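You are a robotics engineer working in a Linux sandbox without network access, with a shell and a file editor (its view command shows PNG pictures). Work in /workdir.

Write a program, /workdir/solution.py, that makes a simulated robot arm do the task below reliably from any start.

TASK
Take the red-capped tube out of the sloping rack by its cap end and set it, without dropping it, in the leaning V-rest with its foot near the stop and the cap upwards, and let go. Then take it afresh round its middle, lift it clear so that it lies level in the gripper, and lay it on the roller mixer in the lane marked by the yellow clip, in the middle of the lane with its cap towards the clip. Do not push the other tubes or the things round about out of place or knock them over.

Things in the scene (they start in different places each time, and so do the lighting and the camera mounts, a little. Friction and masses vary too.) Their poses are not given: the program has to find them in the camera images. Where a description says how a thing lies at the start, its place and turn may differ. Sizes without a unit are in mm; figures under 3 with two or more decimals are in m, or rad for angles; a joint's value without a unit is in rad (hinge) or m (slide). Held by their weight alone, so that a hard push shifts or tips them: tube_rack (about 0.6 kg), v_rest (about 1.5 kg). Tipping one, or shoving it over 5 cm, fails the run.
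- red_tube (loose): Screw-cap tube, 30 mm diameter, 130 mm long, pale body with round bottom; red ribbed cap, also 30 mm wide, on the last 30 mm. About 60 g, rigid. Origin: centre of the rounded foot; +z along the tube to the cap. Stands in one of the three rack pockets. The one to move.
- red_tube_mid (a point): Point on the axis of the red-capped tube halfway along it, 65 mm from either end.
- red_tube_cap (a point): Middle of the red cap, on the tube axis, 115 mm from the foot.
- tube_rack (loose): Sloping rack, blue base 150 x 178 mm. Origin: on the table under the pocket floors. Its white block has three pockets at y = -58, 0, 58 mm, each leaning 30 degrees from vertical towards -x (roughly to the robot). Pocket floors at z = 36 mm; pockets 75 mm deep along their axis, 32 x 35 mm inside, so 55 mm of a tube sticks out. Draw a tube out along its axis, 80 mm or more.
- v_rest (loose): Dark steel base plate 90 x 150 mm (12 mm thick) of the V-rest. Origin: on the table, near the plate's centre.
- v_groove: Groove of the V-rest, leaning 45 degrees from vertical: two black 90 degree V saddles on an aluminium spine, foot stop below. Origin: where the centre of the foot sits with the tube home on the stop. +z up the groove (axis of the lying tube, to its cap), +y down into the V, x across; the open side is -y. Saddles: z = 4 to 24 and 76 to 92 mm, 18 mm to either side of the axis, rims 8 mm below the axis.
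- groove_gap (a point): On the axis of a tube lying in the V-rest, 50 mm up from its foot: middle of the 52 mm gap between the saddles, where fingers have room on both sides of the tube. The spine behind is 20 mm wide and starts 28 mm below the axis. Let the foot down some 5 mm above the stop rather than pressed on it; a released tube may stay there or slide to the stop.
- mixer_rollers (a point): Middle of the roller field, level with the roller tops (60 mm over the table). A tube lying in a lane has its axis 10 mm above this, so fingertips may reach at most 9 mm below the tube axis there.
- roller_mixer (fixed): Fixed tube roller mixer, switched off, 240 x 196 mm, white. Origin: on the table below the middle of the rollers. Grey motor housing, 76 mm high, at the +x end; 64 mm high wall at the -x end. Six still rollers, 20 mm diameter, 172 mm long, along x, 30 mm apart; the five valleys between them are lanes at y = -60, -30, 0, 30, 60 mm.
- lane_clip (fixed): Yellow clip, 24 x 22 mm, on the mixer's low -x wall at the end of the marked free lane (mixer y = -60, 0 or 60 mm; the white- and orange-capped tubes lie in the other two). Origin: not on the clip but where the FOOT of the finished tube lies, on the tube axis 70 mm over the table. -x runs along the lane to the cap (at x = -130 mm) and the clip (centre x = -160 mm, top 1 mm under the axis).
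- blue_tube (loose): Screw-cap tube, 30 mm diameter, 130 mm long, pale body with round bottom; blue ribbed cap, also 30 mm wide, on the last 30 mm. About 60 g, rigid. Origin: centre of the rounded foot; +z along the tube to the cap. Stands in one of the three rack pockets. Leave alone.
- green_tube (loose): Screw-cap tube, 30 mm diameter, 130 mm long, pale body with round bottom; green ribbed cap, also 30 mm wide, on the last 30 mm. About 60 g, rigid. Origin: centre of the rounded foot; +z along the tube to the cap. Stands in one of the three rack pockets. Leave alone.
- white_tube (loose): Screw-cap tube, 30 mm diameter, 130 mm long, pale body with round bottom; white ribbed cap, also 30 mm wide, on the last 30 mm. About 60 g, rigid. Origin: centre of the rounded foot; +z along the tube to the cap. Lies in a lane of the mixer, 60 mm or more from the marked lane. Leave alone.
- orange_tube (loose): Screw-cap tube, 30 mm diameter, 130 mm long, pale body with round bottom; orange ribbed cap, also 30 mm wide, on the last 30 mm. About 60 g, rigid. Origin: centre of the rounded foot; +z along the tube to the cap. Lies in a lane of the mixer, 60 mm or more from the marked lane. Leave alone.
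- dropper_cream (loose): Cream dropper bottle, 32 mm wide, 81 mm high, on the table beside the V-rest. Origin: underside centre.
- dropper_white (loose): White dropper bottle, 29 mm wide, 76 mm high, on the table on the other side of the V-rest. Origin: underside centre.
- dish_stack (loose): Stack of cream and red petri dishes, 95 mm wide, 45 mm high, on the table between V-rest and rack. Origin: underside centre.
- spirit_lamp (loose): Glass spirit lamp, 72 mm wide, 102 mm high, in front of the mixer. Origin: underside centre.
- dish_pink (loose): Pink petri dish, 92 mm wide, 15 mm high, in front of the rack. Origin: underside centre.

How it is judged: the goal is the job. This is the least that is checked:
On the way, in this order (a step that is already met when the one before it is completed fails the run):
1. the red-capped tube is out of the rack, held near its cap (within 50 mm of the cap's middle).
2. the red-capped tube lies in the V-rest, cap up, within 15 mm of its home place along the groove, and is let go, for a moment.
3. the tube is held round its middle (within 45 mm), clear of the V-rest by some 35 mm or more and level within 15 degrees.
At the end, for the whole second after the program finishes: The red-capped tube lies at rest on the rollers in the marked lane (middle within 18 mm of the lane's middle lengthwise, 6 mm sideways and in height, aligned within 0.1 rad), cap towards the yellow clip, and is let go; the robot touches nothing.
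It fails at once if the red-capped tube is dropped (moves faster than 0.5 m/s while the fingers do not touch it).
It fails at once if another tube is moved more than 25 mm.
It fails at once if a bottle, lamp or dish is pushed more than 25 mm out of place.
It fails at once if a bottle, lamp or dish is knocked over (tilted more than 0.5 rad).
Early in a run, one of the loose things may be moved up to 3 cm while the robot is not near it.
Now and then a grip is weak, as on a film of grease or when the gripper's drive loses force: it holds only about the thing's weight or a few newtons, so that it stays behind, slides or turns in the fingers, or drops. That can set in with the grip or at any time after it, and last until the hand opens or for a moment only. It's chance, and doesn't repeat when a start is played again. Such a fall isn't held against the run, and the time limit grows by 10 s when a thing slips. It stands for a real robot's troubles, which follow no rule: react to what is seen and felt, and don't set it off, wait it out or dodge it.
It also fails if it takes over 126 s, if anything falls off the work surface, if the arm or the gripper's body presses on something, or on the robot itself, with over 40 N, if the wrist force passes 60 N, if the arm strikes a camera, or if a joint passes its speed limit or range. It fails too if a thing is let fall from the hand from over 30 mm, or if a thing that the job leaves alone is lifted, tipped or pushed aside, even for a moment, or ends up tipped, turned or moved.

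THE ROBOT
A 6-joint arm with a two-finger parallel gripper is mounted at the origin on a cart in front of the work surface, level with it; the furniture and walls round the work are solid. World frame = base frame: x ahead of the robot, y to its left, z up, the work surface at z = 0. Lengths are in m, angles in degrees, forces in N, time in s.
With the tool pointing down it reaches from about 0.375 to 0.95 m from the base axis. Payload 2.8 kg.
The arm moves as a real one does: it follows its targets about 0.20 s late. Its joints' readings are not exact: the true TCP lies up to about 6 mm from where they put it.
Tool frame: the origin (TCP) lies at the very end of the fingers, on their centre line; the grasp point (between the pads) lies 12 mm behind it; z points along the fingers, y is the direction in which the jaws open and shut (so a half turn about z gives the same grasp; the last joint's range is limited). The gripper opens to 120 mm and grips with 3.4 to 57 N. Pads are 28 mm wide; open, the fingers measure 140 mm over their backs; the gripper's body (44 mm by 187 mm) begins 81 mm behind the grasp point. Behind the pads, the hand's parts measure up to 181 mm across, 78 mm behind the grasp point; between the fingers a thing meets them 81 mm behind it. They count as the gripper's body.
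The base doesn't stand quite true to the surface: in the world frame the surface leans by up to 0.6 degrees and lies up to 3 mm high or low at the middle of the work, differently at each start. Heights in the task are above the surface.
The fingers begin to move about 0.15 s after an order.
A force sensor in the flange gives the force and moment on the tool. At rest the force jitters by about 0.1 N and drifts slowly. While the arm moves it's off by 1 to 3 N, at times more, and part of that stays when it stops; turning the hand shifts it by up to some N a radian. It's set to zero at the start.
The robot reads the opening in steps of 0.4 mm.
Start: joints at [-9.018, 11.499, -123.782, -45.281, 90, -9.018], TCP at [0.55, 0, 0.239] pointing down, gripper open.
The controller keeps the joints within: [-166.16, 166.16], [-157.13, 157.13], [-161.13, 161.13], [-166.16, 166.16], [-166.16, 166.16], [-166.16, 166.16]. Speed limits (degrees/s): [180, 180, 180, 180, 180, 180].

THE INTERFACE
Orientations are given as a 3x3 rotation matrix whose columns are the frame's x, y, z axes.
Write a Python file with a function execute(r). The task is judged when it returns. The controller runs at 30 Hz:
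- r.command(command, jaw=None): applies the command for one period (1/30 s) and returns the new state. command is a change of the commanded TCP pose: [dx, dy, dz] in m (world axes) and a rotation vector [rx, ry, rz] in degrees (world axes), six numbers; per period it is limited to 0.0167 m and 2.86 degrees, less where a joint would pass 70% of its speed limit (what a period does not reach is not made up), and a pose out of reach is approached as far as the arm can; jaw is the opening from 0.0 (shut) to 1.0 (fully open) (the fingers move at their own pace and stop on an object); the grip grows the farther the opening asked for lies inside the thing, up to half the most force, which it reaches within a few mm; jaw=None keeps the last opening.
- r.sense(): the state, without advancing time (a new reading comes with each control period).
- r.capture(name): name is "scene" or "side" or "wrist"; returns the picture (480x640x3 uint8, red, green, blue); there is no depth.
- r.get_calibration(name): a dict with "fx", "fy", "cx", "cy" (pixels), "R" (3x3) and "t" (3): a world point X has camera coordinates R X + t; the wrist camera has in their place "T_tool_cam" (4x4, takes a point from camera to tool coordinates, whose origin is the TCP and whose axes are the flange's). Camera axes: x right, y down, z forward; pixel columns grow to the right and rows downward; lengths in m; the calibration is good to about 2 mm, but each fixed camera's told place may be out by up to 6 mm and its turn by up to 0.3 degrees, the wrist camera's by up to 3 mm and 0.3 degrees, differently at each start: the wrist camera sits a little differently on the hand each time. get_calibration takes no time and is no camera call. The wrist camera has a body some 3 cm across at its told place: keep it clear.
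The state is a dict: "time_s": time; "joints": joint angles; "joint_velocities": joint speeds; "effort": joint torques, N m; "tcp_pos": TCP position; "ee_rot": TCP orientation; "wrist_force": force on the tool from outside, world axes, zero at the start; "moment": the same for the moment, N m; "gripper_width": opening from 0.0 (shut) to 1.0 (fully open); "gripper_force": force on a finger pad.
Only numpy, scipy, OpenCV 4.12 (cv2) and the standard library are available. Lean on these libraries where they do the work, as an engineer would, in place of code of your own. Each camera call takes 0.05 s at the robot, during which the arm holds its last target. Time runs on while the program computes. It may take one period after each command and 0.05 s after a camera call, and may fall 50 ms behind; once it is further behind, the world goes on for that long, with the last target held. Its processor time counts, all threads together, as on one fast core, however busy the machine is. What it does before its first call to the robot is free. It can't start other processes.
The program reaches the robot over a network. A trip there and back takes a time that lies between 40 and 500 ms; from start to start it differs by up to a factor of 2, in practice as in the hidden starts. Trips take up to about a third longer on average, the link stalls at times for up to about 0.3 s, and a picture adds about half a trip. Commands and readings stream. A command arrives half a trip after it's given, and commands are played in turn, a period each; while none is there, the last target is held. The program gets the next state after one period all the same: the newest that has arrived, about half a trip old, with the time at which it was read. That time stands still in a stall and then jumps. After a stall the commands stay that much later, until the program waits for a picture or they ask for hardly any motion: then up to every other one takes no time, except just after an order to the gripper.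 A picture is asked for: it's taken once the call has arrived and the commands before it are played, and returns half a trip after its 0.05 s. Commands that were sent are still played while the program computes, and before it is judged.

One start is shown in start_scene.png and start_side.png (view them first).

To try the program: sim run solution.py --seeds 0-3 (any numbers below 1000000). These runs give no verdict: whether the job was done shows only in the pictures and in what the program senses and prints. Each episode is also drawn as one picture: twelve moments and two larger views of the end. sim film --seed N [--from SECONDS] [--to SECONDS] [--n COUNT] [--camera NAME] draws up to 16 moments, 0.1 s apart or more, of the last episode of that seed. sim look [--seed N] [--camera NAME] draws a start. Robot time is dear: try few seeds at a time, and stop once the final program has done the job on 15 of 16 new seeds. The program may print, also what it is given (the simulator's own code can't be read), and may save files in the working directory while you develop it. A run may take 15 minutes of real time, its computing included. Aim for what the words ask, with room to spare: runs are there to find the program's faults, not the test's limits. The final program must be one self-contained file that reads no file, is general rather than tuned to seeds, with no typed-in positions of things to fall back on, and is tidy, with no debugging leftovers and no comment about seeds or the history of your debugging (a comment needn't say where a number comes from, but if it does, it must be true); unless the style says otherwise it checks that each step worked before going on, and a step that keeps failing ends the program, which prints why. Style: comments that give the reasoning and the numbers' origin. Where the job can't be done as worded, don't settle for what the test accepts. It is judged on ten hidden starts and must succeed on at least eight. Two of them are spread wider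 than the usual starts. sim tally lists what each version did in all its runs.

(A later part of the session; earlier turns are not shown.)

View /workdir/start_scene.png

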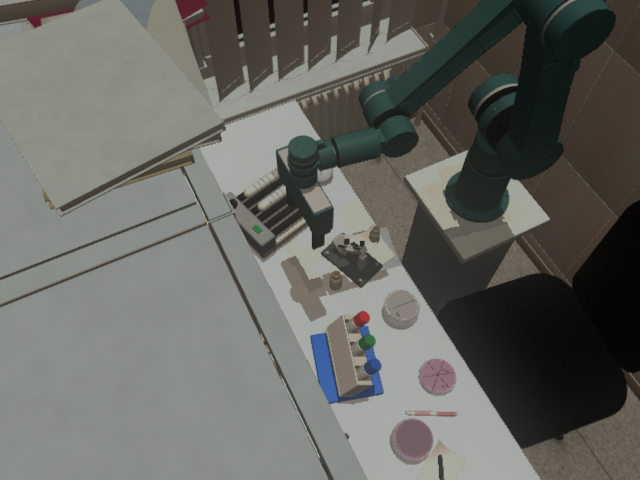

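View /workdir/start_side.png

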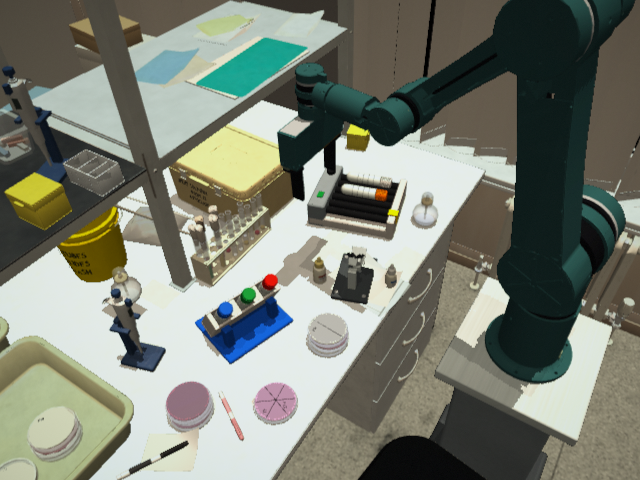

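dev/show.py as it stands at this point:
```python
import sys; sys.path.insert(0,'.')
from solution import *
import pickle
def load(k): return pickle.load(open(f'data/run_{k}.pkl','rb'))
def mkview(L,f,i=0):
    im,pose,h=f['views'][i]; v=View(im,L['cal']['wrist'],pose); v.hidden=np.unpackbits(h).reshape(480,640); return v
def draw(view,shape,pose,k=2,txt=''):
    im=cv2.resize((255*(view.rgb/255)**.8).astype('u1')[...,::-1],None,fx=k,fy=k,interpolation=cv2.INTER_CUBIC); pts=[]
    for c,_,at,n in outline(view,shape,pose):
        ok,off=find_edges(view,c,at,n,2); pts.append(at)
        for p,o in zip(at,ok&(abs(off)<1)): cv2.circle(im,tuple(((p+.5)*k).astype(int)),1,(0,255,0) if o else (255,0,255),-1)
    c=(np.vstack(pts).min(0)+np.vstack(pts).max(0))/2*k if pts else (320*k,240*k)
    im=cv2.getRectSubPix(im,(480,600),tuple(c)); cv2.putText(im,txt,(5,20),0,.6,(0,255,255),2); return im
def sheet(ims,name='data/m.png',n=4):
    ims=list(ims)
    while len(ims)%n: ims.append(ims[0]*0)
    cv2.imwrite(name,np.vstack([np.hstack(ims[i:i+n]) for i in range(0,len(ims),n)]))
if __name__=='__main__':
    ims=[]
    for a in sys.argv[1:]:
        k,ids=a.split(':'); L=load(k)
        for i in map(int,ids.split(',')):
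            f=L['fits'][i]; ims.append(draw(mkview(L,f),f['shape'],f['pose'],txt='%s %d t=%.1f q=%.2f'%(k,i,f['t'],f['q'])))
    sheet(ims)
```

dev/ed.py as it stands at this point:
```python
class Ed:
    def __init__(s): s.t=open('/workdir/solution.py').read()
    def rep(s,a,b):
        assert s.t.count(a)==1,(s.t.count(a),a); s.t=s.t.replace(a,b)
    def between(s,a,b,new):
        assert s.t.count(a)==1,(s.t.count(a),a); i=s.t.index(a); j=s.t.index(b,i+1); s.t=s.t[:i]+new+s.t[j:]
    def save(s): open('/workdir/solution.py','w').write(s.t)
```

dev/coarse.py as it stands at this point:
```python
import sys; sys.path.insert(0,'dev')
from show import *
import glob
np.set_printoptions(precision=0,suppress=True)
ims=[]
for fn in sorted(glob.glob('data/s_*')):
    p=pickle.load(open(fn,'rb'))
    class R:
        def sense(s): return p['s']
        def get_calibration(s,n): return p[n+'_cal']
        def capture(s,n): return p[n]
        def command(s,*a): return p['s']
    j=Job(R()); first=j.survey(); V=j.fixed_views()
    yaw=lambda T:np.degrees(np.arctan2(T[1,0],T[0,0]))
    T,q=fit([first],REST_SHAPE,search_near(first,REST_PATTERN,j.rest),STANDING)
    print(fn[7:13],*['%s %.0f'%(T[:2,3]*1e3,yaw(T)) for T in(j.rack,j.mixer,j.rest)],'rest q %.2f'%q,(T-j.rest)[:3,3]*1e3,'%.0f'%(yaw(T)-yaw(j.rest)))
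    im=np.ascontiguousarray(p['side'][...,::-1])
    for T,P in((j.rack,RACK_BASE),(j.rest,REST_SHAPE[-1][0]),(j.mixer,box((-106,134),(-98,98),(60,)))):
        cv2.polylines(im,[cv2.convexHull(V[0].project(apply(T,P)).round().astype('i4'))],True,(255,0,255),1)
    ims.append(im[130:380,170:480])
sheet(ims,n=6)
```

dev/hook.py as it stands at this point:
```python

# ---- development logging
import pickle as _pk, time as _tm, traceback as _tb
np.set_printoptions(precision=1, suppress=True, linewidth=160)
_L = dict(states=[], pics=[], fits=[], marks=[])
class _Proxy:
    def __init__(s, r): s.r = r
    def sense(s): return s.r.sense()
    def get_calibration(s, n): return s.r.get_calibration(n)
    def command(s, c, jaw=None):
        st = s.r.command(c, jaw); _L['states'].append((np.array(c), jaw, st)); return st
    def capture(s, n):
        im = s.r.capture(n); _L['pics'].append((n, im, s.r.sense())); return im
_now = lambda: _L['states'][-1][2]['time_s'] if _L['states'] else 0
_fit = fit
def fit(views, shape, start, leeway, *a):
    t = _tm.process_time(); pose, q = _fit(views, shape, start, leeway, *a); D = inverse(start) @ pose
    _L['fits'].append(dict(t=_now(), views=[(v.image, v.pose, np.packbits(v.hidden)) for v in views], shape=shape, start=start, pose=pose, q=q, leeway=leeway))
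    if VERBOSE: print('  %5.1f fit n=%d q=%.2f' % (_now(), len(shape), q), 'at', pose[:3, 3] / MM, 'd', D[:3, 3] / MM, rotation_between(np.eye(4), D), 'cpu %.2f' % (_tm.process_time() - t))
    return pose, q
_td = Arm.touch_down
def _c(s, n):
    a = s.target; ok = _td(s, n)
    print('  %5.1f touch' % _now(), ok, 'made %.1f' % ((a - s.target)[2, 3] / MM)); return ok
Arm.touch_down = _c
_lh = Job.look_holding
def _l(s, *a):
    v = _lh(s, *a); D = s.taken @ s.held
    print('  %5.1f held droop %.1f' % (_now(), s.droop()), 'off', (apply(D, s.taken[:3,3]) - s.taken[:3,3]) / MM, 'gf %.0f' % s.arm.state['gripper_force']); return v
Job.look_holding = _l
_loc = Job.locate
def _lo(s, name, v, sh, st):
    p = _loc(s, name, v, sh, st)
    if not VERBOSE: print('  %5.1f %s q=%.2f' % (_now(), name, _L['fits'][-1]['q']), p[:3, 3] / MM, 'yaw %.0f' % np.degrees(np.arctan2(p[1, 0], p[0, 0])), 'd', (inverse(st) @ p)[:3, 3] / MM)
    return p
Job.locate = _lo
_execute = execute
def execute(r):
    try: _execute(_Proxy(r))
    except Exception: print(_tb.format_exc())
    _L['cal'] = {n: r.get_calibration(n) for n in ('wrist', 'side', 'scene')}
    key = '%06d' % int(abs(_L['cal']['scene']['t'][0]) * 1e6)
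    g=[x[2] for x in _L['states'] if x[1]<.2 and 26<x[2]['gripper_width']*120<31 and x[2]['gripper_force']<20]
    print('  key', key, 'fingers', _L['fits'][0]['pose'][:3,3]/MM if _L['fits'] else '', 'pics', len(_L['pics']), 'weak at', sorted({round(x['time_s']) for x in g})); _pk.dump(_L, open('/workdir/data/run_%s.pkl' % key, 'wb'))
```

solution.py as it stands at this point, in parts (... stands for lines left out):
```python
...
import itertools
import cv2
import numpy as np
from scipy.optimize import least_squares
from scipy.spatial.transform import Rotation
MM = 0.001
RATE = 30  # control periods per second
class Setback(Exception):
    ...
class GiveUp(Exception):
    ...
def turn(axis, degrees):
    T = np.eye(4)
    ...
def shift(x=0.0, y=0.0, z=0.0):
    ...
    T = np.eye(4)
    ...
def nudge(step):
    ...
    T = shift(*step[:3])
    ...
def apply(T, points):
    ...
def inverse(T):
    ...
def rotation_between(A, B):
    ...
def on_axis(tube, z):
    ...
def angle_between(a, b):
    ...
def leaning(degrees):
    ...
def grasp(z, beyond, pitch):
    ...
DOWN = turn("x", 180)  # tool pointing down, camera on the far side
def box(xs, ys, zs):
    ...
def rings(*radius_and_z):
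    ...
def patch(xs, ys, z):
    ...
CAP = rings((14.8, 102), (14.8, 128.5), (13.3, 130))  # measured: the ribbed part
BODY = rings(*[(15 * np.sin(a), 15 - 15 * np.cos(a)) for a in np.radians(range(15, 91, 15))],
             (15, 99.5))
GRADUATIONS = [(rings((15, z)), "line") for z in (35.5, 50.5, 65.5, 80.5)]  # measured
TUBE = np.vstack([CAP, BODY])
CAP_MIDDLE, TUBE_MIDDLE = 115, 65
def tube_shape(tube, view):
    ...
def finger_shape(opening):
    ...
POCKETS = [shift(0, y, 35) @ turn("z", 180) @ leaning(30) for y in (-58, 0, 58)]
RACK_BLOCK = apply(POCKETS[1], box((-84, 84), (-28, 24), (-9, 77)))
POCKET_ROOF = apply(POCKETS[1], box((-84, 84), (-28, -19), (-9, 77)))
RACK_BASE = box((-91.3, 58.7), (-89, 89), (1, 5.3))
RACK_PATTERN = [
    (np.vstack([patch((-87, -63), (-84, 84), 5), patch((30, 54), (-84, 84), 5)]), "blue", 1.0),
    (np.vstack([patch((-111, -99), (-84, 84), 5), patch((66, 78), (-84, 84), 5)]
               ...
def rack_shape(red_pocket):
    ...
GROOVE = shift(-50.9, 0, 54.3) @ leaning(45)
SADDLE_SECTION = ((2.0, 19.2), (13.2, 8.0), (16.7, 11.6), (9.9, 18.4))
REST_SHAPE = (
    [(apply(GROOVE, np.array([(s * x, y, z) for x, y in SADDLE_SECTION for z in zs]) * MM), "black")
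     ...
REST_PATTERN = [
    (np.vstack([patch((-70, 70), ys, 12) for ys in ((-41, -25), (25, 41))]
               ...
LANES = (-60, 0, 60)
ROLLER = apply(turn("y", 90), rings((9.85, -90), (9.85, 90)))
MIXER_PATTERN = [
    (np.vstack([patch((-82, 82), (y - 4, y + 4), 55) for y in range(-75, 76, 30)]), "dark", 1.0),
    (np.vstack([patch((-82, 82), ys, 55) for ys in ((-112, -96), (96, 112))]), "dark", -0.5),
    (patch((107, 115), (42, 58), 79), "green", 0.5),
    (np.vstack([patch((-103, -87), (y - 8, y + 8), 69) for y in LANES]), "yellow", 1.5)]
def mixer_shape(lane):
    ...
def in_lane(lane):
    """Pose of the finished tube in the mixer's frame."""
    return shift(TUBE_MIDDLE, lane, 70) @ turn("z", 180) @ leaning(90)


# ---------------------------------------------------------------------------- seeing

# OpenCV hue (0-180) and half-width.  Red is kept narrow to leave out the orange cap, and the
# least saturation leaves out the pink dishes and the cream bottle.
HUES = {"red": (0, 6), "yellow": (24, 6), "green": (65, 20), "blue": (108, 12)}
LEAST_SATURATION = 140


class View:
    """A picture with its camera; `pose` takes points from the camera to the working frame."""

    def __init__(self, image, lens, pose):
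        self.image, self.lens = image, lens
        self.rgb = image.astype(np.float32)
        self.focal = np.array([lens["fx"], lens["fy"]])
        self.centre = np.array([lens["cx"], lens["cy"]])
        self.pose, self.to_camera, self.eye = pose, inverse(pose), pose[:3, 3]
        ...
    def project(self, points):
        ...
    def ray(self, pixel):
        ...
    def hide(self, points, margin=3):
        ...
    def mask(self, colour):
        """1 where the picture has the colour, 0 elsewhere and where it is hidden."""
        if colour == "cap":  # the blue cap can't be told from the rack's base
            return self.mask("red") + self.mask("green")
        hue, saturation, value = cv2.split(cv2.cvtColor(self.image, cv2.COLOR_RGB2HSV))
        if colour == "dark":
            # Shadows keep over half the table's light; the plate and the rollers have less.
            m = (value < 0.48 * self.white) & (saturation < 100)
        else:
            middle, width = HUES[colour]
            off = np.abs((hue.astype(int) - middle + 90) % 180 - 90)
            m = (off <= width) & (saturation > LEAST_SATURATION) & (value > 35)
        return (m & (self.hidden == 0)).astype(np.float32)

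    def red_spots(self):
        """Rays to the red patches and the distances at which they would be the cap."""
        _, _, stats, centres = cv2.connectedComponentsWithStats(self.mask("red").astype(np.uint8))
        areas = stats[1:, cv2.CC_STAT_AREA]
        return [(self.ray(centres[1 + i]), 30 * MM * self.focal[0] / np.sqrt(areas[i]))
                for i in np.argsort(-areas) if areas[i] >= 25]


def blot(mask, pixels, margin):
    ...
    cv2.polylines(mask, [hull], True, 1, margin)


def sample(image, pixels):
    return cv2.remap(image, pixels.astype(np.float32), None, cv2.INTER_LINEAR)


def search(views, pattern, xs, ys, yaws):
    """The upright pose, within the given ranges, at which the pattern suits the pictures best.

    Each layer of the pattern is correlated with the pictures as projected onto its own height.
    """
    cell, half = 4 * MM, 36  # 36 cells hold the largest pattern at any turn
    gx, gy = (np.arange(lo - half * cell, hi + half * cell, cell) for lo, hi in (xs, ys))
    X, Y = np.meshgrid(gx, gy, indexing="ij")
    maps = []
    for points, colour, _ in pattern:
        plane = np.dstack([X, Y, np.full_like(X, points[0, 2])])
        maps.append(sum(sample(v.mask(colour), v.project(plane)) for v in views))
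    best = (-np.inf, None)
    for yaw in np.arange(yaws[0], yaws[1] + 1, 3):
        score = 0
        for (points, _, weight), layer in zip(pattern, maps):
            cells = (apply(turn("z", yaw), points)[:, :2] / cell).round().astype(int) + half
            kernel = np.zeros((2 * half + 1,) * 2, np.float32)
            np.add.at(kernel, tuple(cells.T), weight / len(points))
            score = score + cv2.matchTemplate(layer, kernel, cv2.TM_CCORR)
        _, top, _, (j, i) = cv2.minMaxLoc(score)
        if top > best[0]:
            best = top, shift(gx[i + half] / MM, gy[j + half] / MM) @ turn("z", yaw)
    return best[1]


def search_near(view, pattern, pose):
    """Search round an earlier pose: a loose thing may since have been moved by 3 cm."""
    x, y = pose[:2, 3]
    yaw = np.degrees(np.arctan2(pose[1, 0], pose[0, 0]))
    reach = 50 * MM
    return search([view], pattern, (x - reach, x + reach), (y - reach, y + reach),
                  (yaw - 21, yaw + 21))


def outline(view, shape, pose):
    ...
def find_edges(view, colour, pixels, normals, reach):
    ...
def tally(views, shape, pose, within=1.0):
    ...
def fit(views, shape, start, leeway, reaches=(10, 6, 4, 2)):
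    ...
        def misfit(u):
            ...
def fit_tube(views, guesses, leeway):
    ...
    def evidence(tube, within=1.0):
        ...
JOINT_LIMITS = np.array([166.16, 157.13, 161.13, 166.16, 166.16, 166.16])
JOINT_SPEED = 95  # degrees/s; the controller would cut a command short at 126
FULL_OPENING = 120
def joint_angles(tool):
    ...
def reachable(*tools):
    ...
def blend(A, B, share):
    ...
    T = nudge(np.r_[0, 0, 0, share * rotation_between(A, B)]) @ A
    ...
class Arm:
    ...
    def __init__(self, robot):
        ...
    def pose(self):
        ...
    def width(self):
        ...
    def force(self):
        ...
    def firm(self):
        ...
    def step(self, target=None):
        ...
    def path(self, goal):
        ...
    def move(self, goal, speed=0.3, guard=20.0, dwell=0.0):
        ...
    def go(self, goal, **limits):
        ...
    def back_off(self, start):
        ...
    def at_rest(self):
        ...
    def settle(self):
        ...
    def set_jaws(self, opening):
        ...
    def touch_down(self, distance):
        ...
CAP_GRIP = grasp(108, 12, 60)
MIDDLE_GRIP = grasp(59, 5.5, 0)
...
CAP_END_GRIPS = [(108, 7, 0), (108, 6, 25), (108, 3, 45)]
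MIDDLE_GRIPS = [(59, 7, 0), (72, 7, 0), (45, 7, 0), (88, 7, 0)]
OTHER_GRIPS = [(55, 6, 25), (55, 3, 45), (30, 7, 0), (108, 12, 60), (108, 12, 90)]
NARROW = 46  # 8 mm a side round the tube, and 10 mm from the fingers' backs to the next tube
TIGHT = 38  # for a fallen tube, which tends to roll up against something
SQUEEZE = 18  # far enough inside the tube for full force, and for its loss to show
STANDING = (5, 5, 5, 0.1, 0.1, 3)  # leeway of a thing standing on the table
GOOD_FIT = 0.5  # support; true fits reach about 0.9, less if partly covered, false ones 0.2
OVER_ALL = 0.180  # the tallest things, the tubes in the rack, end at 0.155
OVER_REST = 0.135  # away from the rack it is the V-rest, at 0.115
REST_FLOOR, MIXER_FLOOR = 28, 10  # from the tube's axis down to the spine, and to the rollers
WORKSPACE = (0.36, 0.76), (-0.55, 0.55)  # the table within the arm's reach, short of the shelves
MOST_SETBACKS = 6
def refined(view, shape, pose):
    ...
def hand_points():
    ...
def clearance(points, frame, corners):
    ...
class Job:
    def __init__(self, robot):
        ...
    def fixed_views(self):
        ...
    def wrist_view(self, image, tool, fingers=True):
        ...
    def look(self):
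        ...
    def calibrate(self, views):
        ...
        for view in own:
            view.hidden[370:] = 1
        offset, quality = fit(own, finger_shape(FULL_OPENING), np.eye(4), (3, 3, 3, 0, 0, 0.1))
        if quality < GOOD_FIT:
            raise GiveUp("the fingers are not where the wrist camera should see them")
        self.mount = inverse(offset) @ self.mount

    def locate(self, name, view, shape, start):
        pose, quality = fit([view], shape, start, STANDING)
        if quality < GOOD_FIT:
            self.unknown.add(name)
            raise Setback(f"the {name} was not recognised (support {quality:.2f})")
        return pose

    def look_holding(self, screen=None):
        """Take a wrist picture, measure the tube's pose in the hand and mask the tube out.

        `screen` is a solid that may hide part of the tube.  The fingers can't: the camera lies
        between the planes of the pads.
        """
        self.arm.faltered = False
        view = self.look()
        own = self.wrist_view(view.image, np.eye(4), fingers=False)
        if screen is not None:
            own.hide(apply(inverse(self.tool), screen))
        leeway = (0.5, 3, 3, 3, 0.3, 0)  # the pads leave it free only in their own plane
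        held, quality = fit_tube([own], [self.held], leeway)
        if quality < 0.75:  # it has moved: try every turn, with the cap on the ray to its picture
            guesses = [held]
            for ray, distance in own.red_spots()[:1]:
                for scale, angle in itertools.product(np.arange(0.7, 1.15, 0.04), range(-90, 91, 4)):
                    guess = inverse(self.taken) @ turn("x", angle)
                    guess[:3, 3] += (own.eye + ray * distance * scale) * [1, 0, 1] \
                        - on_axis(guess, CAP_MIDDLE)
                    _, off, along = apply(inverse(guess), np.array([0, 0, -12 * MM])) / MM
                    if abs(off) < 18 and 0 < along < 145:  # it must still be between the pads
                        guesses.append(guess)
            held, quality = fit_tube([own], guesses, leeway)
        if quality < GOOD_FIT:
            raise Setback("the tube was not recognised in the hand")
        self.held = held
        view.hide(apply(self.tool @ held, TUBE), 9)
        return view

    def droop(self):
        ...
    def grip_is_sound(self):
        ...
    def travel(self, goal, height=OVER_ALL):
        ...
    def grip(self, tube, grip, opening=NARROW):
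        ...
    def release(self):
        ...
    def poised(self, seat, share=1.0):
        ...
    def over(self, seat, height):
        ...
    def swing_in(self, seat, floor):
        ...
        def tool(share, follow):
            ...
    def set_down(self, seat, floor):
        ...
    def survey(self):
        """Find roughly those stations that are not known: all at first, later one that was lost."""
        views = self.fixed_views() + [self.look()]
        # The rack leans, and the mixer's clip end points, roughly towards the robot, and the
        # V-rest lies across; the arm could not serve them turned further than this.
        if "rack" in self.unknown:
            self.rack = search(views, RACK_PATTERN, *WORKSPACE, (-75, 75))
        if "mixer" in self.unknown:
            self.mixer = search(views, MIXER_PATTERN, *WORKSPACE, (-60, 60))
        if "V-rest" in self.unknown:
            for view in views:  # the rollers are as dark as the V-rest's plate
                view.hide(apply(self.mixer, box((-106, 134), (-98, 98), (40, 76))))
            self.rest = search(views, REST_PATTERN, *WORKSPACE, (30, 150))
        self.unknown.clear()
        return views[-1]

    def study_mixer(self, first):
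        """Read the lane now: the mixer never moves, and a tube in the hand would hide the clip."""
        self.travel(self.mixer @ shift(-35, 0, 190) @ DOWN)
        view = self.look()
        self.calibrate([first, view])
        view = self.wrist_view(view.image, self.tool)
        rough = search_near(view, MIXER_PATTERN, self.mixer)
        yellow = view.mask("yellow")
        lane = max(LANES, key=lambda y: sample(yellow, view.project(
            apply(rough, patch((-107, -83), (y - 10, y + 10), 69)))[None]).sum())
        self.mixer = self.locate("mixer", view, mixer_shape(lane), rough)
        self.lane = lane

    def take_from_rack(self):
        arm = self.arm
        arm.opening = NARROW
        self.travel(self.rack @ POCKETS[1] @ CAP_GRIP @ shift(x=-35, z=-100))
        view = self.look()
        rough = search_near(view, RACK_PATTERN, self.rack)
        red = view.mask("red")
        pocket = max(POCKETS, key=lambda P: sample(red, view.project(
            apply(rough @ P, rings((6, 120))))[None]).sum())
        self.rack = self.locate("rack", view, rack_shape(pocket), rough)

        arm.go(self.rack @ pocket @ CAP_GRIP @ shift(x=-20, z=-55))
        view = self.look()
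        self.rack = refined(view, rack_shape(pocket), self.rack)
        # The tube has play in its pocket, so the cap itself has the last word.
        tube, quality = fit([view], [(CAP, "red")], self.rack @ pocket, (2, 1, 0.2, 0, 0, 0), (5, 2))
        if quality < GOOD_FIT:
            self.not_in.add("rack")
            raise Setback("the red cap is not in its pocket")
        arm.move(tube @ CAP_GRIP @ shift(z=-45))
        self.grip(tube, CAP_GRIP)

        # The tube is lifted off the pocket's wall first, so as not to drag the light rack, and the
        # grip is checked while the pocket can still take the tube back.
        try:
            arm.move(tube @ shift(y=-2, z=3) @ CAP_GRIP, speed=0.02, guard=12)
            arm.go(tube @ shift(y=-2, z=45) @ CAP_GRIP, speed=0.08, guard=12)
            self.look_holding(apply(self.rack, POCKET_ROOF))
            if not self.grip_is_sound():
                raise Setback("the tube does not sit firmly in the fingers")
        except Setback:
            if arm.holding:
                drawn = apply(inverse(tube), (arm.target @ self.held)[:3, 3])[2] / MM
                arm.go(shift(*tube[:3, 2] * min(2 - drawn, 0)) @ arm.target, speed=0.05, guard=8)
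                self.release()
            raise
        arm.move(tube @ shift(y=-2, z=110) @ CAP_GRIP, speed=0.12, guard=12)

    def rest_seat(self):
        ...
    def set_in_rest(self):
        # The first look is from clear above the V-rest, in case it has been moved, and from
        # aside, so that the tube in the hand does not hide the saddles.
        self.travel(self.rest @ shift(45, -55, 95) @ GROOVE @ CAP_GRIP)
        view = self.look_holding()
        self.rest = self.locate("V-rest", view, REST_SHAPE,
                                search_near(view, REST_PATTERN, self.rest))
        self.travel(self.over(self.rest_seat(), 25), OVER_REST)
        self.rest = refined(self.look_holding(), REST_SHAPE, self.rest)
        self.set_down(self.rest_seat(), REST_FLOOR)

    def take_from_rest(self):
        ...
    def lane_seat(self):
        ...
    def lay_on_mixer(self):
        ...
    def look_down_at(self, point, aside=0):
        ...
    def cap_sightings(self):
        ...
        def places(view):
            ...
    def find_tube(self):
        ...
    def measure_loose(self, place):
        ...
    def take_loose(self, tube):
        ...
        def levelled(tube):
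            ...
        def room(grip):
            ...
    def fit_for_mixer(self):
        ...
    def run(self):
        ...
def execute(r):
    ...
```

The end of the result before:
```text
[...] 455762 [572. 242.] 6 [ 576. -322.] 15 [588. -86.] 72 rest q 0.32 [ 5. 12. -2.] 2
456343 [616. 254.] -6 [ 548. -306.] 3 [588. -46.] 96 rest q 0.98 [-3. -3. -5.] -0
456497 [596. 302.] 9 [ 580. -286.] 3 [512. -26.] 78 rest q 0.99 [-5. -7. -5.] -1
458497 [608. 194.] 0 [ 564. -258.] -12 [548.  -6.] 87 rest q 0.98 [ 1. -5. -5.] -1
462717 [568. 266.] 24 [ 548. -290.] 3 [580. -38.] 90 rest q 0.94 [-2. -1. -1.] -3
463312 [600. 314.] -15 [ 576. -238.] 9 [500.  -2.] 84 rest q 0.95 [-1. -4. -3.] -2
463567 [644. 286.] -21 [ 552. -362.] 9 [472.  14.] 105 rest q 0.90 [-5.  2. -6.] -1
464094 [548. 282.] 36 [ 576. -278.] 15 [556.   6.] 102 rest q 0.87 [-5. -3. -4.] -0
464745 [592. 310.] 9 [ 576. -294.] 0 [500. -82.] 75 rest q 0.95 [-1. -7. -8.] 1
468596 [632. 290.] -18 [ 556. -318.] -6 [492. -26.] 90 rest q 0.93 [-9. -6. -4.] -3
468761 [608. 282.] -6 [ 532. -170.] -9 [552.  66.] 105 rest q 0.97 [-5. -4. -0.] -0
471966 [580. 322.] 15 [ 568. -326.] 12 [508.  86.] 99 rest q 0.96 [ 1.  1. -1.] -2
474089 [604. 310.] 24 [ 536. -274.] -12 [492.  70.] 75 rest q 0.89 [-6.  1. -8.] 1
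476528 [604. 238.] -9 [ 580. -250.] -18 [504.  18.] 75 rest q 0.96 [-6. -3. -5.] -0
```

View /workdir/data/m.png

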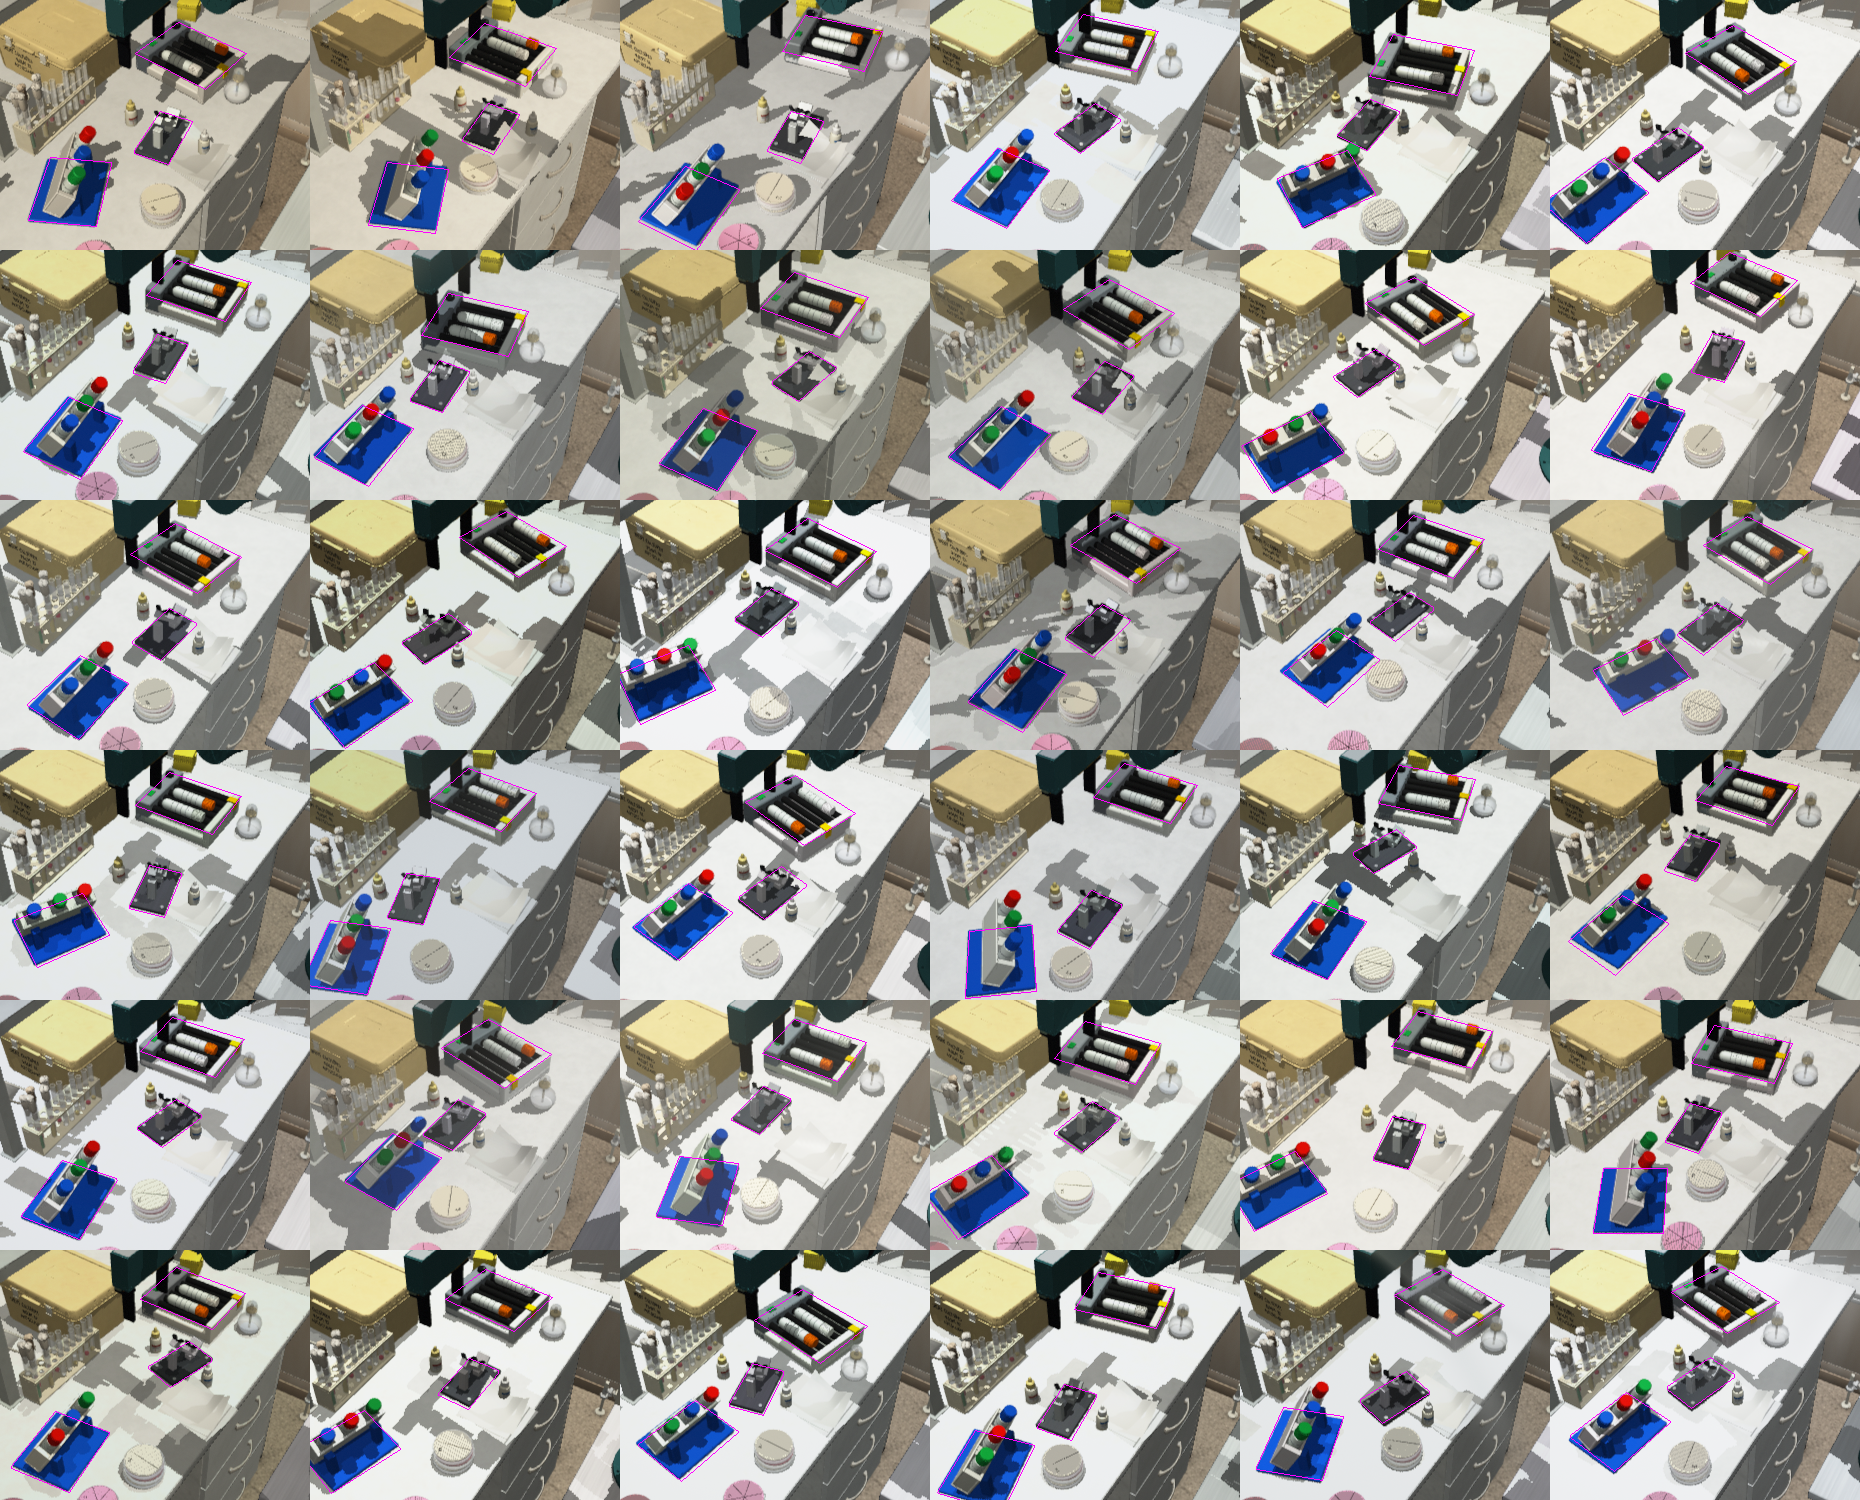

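```bash
cd /workdir; cat > dev/sat.py <<'E'
import sys; sys.path.insert(0,'dev')
from show import *
import glob
ims=[];rows=[]
for fn in sorted(glob.glob('data/s_*')):
    p=pickle.load(open(fn,'rb'))
    class R:
        def sense(s): return p['s']
        def get_calibration(s,n): return p[n+'_cal']
        def capture(s,n): return p[n]
        def command(s,*a): return p['s']
    j=Job(R()); first=j.survey(); V=j.fixed_views()+[first]; o=[]
    for v in V:
        hsv=cv2.cvtColor(v.image,cv2.COLOR_RGB2HSV)
        b=sample(hsv,v.project(apply(j.rack,RACK_PATTERN[0][0]))[None])[0]; b=b[abs(b[:,0].astype(int)-110)<15]
        o.append('%3d blk%3d w%3d'%(np.median(b[:,1]) if len(b)>20 else -1,np.percentile(v.image[:380].max(2),1),v.white))
    print(fn[7:13],o)
    ims.append(cv2.resize(p['wrist'][...,::-1],(320,240),interpolation=cv2.INTER_AREA))
sheet(ims,n=6)
E
python3 dev/sat.py
```

View /workdir/data/m.png

```text
412773 ['232 blk 12 w204', '154 blk  8 w173', '180 blk  8 w218']
413297 ['225 blk 15 w213', '211 blk  5 w158', '201 blk 12 w222']
422153 ['233 blk 15 w206', '211 blk  6 w169', '200 blk  7 w187']
423162 ['233 blk 17 w235', '200 blk  4 w191', '199 blk  5 w211']
427160 ['231 blk 11 w239', '203 blk  3 w152', '170 blk 29 w216']
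428223 ['233 blk 17 w241', '103 blk  3 w160', '207 blk  6 w214']
428377 ['232 blk 14 w230', '193 blk  4 w180', '206 blk  4 w199']
430832 ['234 blk 21 w216', '157 blk  4 w158', '201 blk 11 w232']
436037 ['182 blk 25 w204', '214 blk  4 w166', '205 blk  8 w226']
438929 ['227 blk 13 w206', '210 blk  4 w170', '192 blk 29 w227']
439191 ['231 blk 17 w241', '208 blk  5 w177', '186 blk  7 w186']
439936 ['227 blk 20 w238', '204 blk  5 w185', '202 blk  5 w193']
442174 ['230 blk 17 w232', '204 blk  5 w157', '203 blk 35 w212']
444876 ['236 blk 13 w228', '173 blk  3 w160', '208 blk  2 w177']
444923 ['230 blk 15 w242', '126 blk  4 w167', '203 blk  4 w210']
445253 ['236 blk 12 w198', '214 blk  5 w153', '205 blk  7 w196']
447546 ['235 blk 16 w226', '209 blk  3 w151', '176 blk 33 w218']
448365 ['152 blk 32 w216', '213 blk  6 w155', '195 blk  7 w190']
450612 ['238 blk 15 w230', '177 blk  5 w172', '205 blk  6 w226']
452118 ['208 blk 25 w213', '179 blk  4 w180', '205 blk  3 w189']
452463 ['234 blk 17 w237', '204 blk  3 w164', '198 blk  7 w223']
454631 ['236 blk 14 w214', '165 blk  9 w163', '212 blk  6 w193']
455762 ['234 blk 17 w230', '201 blk  4 w173', '206 blk  6 w199']
456343 ['237 blk 13 w218', '201 blk  4 w173', '202 blk  5 w187']
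456497 ['237 blk 14 w232', '208 blk  4 w183', '215 blk  3 w164']
458497 ['191 blk 33 w208', '157 blk  6 w167', '205 blk  8 w221']
462717 ['181 blk 39 w238', '206 blk  6 w176', '157 blk 27 w189']
463312 ['233 blk 16 w233', '205 blk  4 w160', '208 blk  4 w196']
463567 ['229 blk 16 w233', '170 blk  3 w157', '193 blk  5 w196']
464094 ['234 blk 14 w224', '169 blk  5 w168', '206 blk  5 w205']
464745 ['234 blk 14 w222', '184 blk  3 w151', '151 blk 17 w196']
468596 ['231 blk 14 w239', '201 blk  4 w170', '208 blk  4 w194']
468761 ['233 blk 16 w236', '192 blk  3 w167', '201 blk  6 w230']
471966 ['231 blk 15 w237', '172 blk  4 w168', '208 blk  3 w189']
474089 ['234 blk 21 w230', '194 blk  3 w156', '210 blk  3 w182']
476528 ['232 blk 17 w239', '198 blk  3 w159', '172 blk  8 w216']
```

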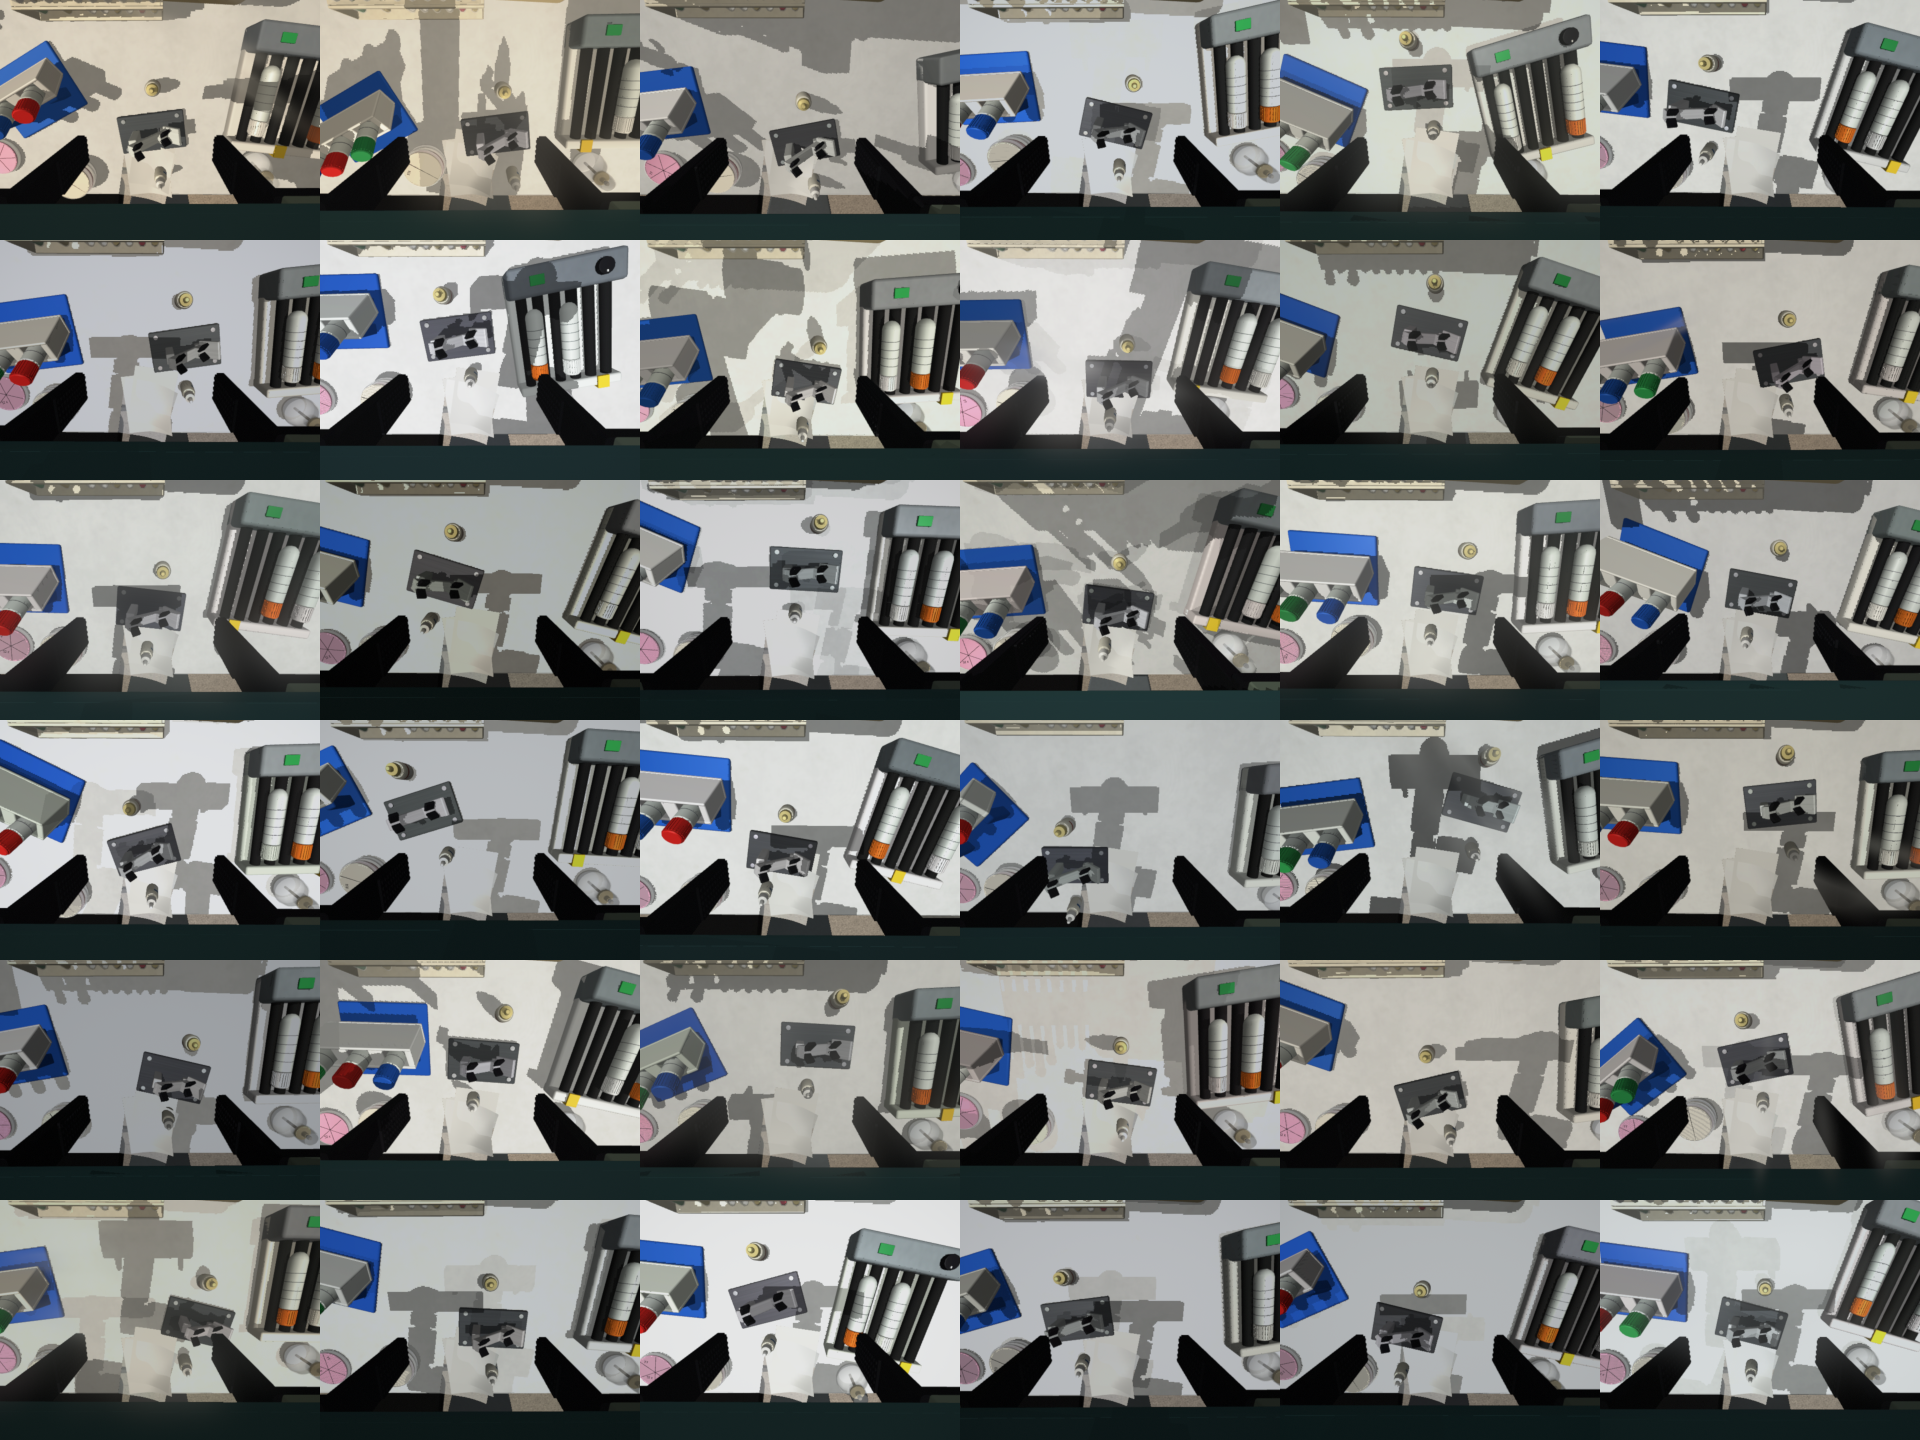

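```bash
cd /workdir; python3 - <<'E'
import sys; sys.path.insert(0,'dev')
from ed import Ed
e=Ed()
e.between("# OpenCV hue","\n\nclass View",'''# OpenCV hue (0-180) and half-width.  Red is kept narrow to leave out the orange cap.  The colours
# have a saturation near 200 of 255, but glare on a lens can halve that.
HUES = {"red": (0, 6), "yellow": (24, 6), "green": (65, 20), "blue": (108, 12)}
LEAST_SATURATION = 95
''')
e.between("            # Shadows keep over half","    def red_spots",'''            # Graded, as a ratio to the lit table, so that a step counts the same in shadow.
            m = np.clip(np.log(self.white / (value + 1.0)) / np.log(5), 0, 1)
        else:
            middle, width = HUES[colour]
            off = np.abs((hue.astype(int) - middle + 90) % 180 - 90)
            m = (off <= width) & (saturation > LEAST_SATURATION) & (value > 35)
        return (m * (self.hidden == 0)).astype(np.float32)

''')
e.rep('"""1 where the picture has the colour, 0 elsewhere and where it is hidden."""','"""Up to 1 where the picture has the colour; 0 elsewhere and where it is hidden."""')
e.rep('''    """The upright pose, within the given ranges, at which the pattern suits the pictures best.
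''','''    """Upright poses within the given ranges at which the pattern suits the pictures, best first.
''')
e.rep("    best = (-np.inf, None)\n","    found = []\n")
e.between("        _, top, _, (j, i)","def search_near",'''        for _ in range(3):
            _, top, _, (j, i) = cv2.minMaxLoc(score)
            found.append((top, shift(gx[i + half] / MM, gy[j + half] / MM) @ turn("z", yaw)))
            cv2.circle(score, (j, i), 2, -1e9, -1)
    return [pose for _, pose in sorted(found, key=lambda item: -item[0])]


''')
e.rep('''(-75, 75))''','''(-75, 75))[0]''')
e.rep('''(-60, 60))''','''(-60, 60))[0]''')
e.rep('''(30, 150))''','''(30, 150))[0]''')
e.between("    def locate(self","    def look_holding",'''    def locate(self, name, view, shape_at, guesses):
        """Fit a station from one guess after another, until one is plainly right.

        `shape_at` gives the shape for a guess: the red tube's pocket and the clip's lane vary.
        """
        best = 0, None
        for guess in guesses[:20]:
            pose, quality = fit([view], shape_at(guess), guess, STANDING)
            best = max(best, (quality, pose), key=lambda result: result[0])
            if quality > 0.8:
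                break
        if best[0] < GOOD_FIT:
            self.unknown.add(name)
            raise Setback(f"the {name} was not recognised (support {best[0]:.2f})")
        return best[1]

''')
e.between("        rough = search_near(view, MIXER","    def take_from_rack",'''        yellow = view.mask("yellow")

        def lane_at(mixer):
            return max(LANES, key=lambda y: amount(
                view, yellow, apply(mixer, patch((-107, -83), (y - 10, y + 10), 69))))

        self.mixer = self.locate("mixer", view, lambda guess: mixer_shape(lane_at(guess)),
                                 search_near(view, MIXER_PATTERN, self.mixer))
        lane = lane_at(self.mixer)
        if amount(view, yellow, apply(self.mixer, patch((-101, -89), (lane - 6, lane + 6), 69))) < 0.5:
            raise Setback("the yellow clip was not seen")
        self.lane = lane

''')
e.between("        rough = search_near(view, RACK","        arm.go(self.rack @ pocket",'''        red = view.mask("red")

        def pocket_at(rack):
            return max(POCKETS, key=lambda P: amount(view, red, apply(rack @ P, rings((6, 120)))))

        self.rack = self.locate("rack", view, lambda guess: rack_shape(pocket_at(guess)),
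                                search_near(view, RACK_PATTERN, self.rack))
        pocket = pocket_at(self.rack)

''')
e.rep('self.locate("V-rest", view, REST_SHAPE,','self.locate("V-rest", view, lambda _: REST_SHAPE,')
e.rep('''def search(views''','''def amount(view, mask, points):
    """The mean of a mask over the given world points."""
    return sample(mask, view.project(points)[None]).mean()


def search(views''')
e.save()
s=open('dev/hook.py').read()
s=s.replace("p = _loc(s, name, v, sh, st)\n","n = len(_L['fits']); p = _loc(s, name, v, sh, st); st = st[0]; name += ' tries %d' % (len(_L['fits']) - n)\n").replace("_L['fits'][-1]['q'])","max(f['q'] for f in _L['fits'][n:]))")
open('dev/hook.py','w').write(s)
E
python3 dev/coarse.py | awk '{print}' | cut -c1-110 > data/c2.txt; grep -c . data/c2.txt; grep -E "q 0.[0-7]" data/c2.txt; cut -c1-66 data/c2.txt | head -40
cat > dev/stress.py <<'E'
import sys; sys.path.insert(0,'dev')
from show import *
import glob,time
rng=np.random.default_rng(0)
class J: unknown=set()
res={}
for fn in sorted(glob.glob('data/run_*')):
    L=pickle.load(open(fn,'rb')); seen=set()
    for f in L['fits']:
        n=len(f['shape'])
        if n not in(8,11,12) or n in seen or f['q']<.7: continue
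        seen.add(n)
        for rep in range(4):
            v=mkview(L,f); c=v.project(f['pose'][:3,3][None])[0]+rng.normal(0,40,2); Y,X=np.mgrid[:480,:640]
            im=v.rgb.copy()
            if rep%2: im*= (1-.55*(abs((X-c[0])*np.cos(rep)+(Y-c[1])*np.sin(rep)+rng.normal(0,30))<45))[...,None]
            if rep>=1: im+= (rng.uniform(40,70)*np.exp(-((X-c[0])**2+(Y-c[1])**2)/2/rng.uniform(50,120)**2))[...,None]
            w=View(im.clip(0,255).astype('u1'),v.lens,v.pose); w.hidden=v.hidden
            a=rng.uniform(0,6.28); P=shift(33*np.cos(a),33*np.sin(a))@f['pose']@turn('z',rng.uniform(-10,10)); t=time.process_time()
            try:
                T=Job.locate(J,'x',w,lambda _:f['shape'],search_near(w,{8:RACK_PATTERN,11:REST_PATTERN,12:MIXER_PATTERN}[n],P)); err=np.linalg.norm((T-f['pose'])[:3,3])*1e3
            except Setback as s: err=-1
            res.setdefault(n,[]).append((err,time.process_time()-t))
            if err<0 or err>2: print(fn,n,rep,round(err,1))
for n,r in res.items(): r=np.array(r); print(n,len(r),'fail',(r[:,0]<0).sum(),'max err',r[:,0].max(),'cpu',r[:,1].mean(),r[:,1].max())
E
OMP_NUM_THREADS=1 python3 dev/stress.py
```

```text
0
data/run_443575.pkl 11 3 -1
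12 88 fail 0 max err 0.14014428968545725 cpu 0.13265511054545462 1.0499967839999993
8 88 fail 0 max err 0.3992710943799344 cpu 0.12261773409090913 0.6922446809999983
11 84 fail 1 max err 0.37129218140002096 cpu 0.20091085278571424 1.0509848999999996
Traceback (most recent call last):
  File "/workdir/dev/coarse.py", line 15, in <module>
    T,q=fit([first],REST_SHAPE,search_near(first,REST_PATTERN,j.rest),STANDING)
        ~~~^^^^^^^^^^^^^^^^^^^^^^^^^^^^^^^^^^^^^^^^^^^^^^^^^^^^^^^^^^^^^^^^^^^^
  File "/workdir/solution.py", line 386, in fit
    for colour, spots, pixels, normals in outline(view, shape, start @ nudge(u * leeway)):
                                          ~~~~~~~^^^^^^^^^^^^^^^^^^^^^^^^^^^^^^^^^^^^^^^^
  File "/workdir/solution.py", line 312, in outline
    pixels = view.project(apply(pose, points))
                          ~~~~~^^^^^^^^^^^^^^
  File "/workdir/solution.py", line 57, in apply
    return points @ T[:3, :3].T + T[:3, 3]
           ~~~~~~~~~~~~~~~~~~~~~^~~~~~~~~~
ValueError: operands could not be broadcast together with shapes (4,8,3) (3,4)
```

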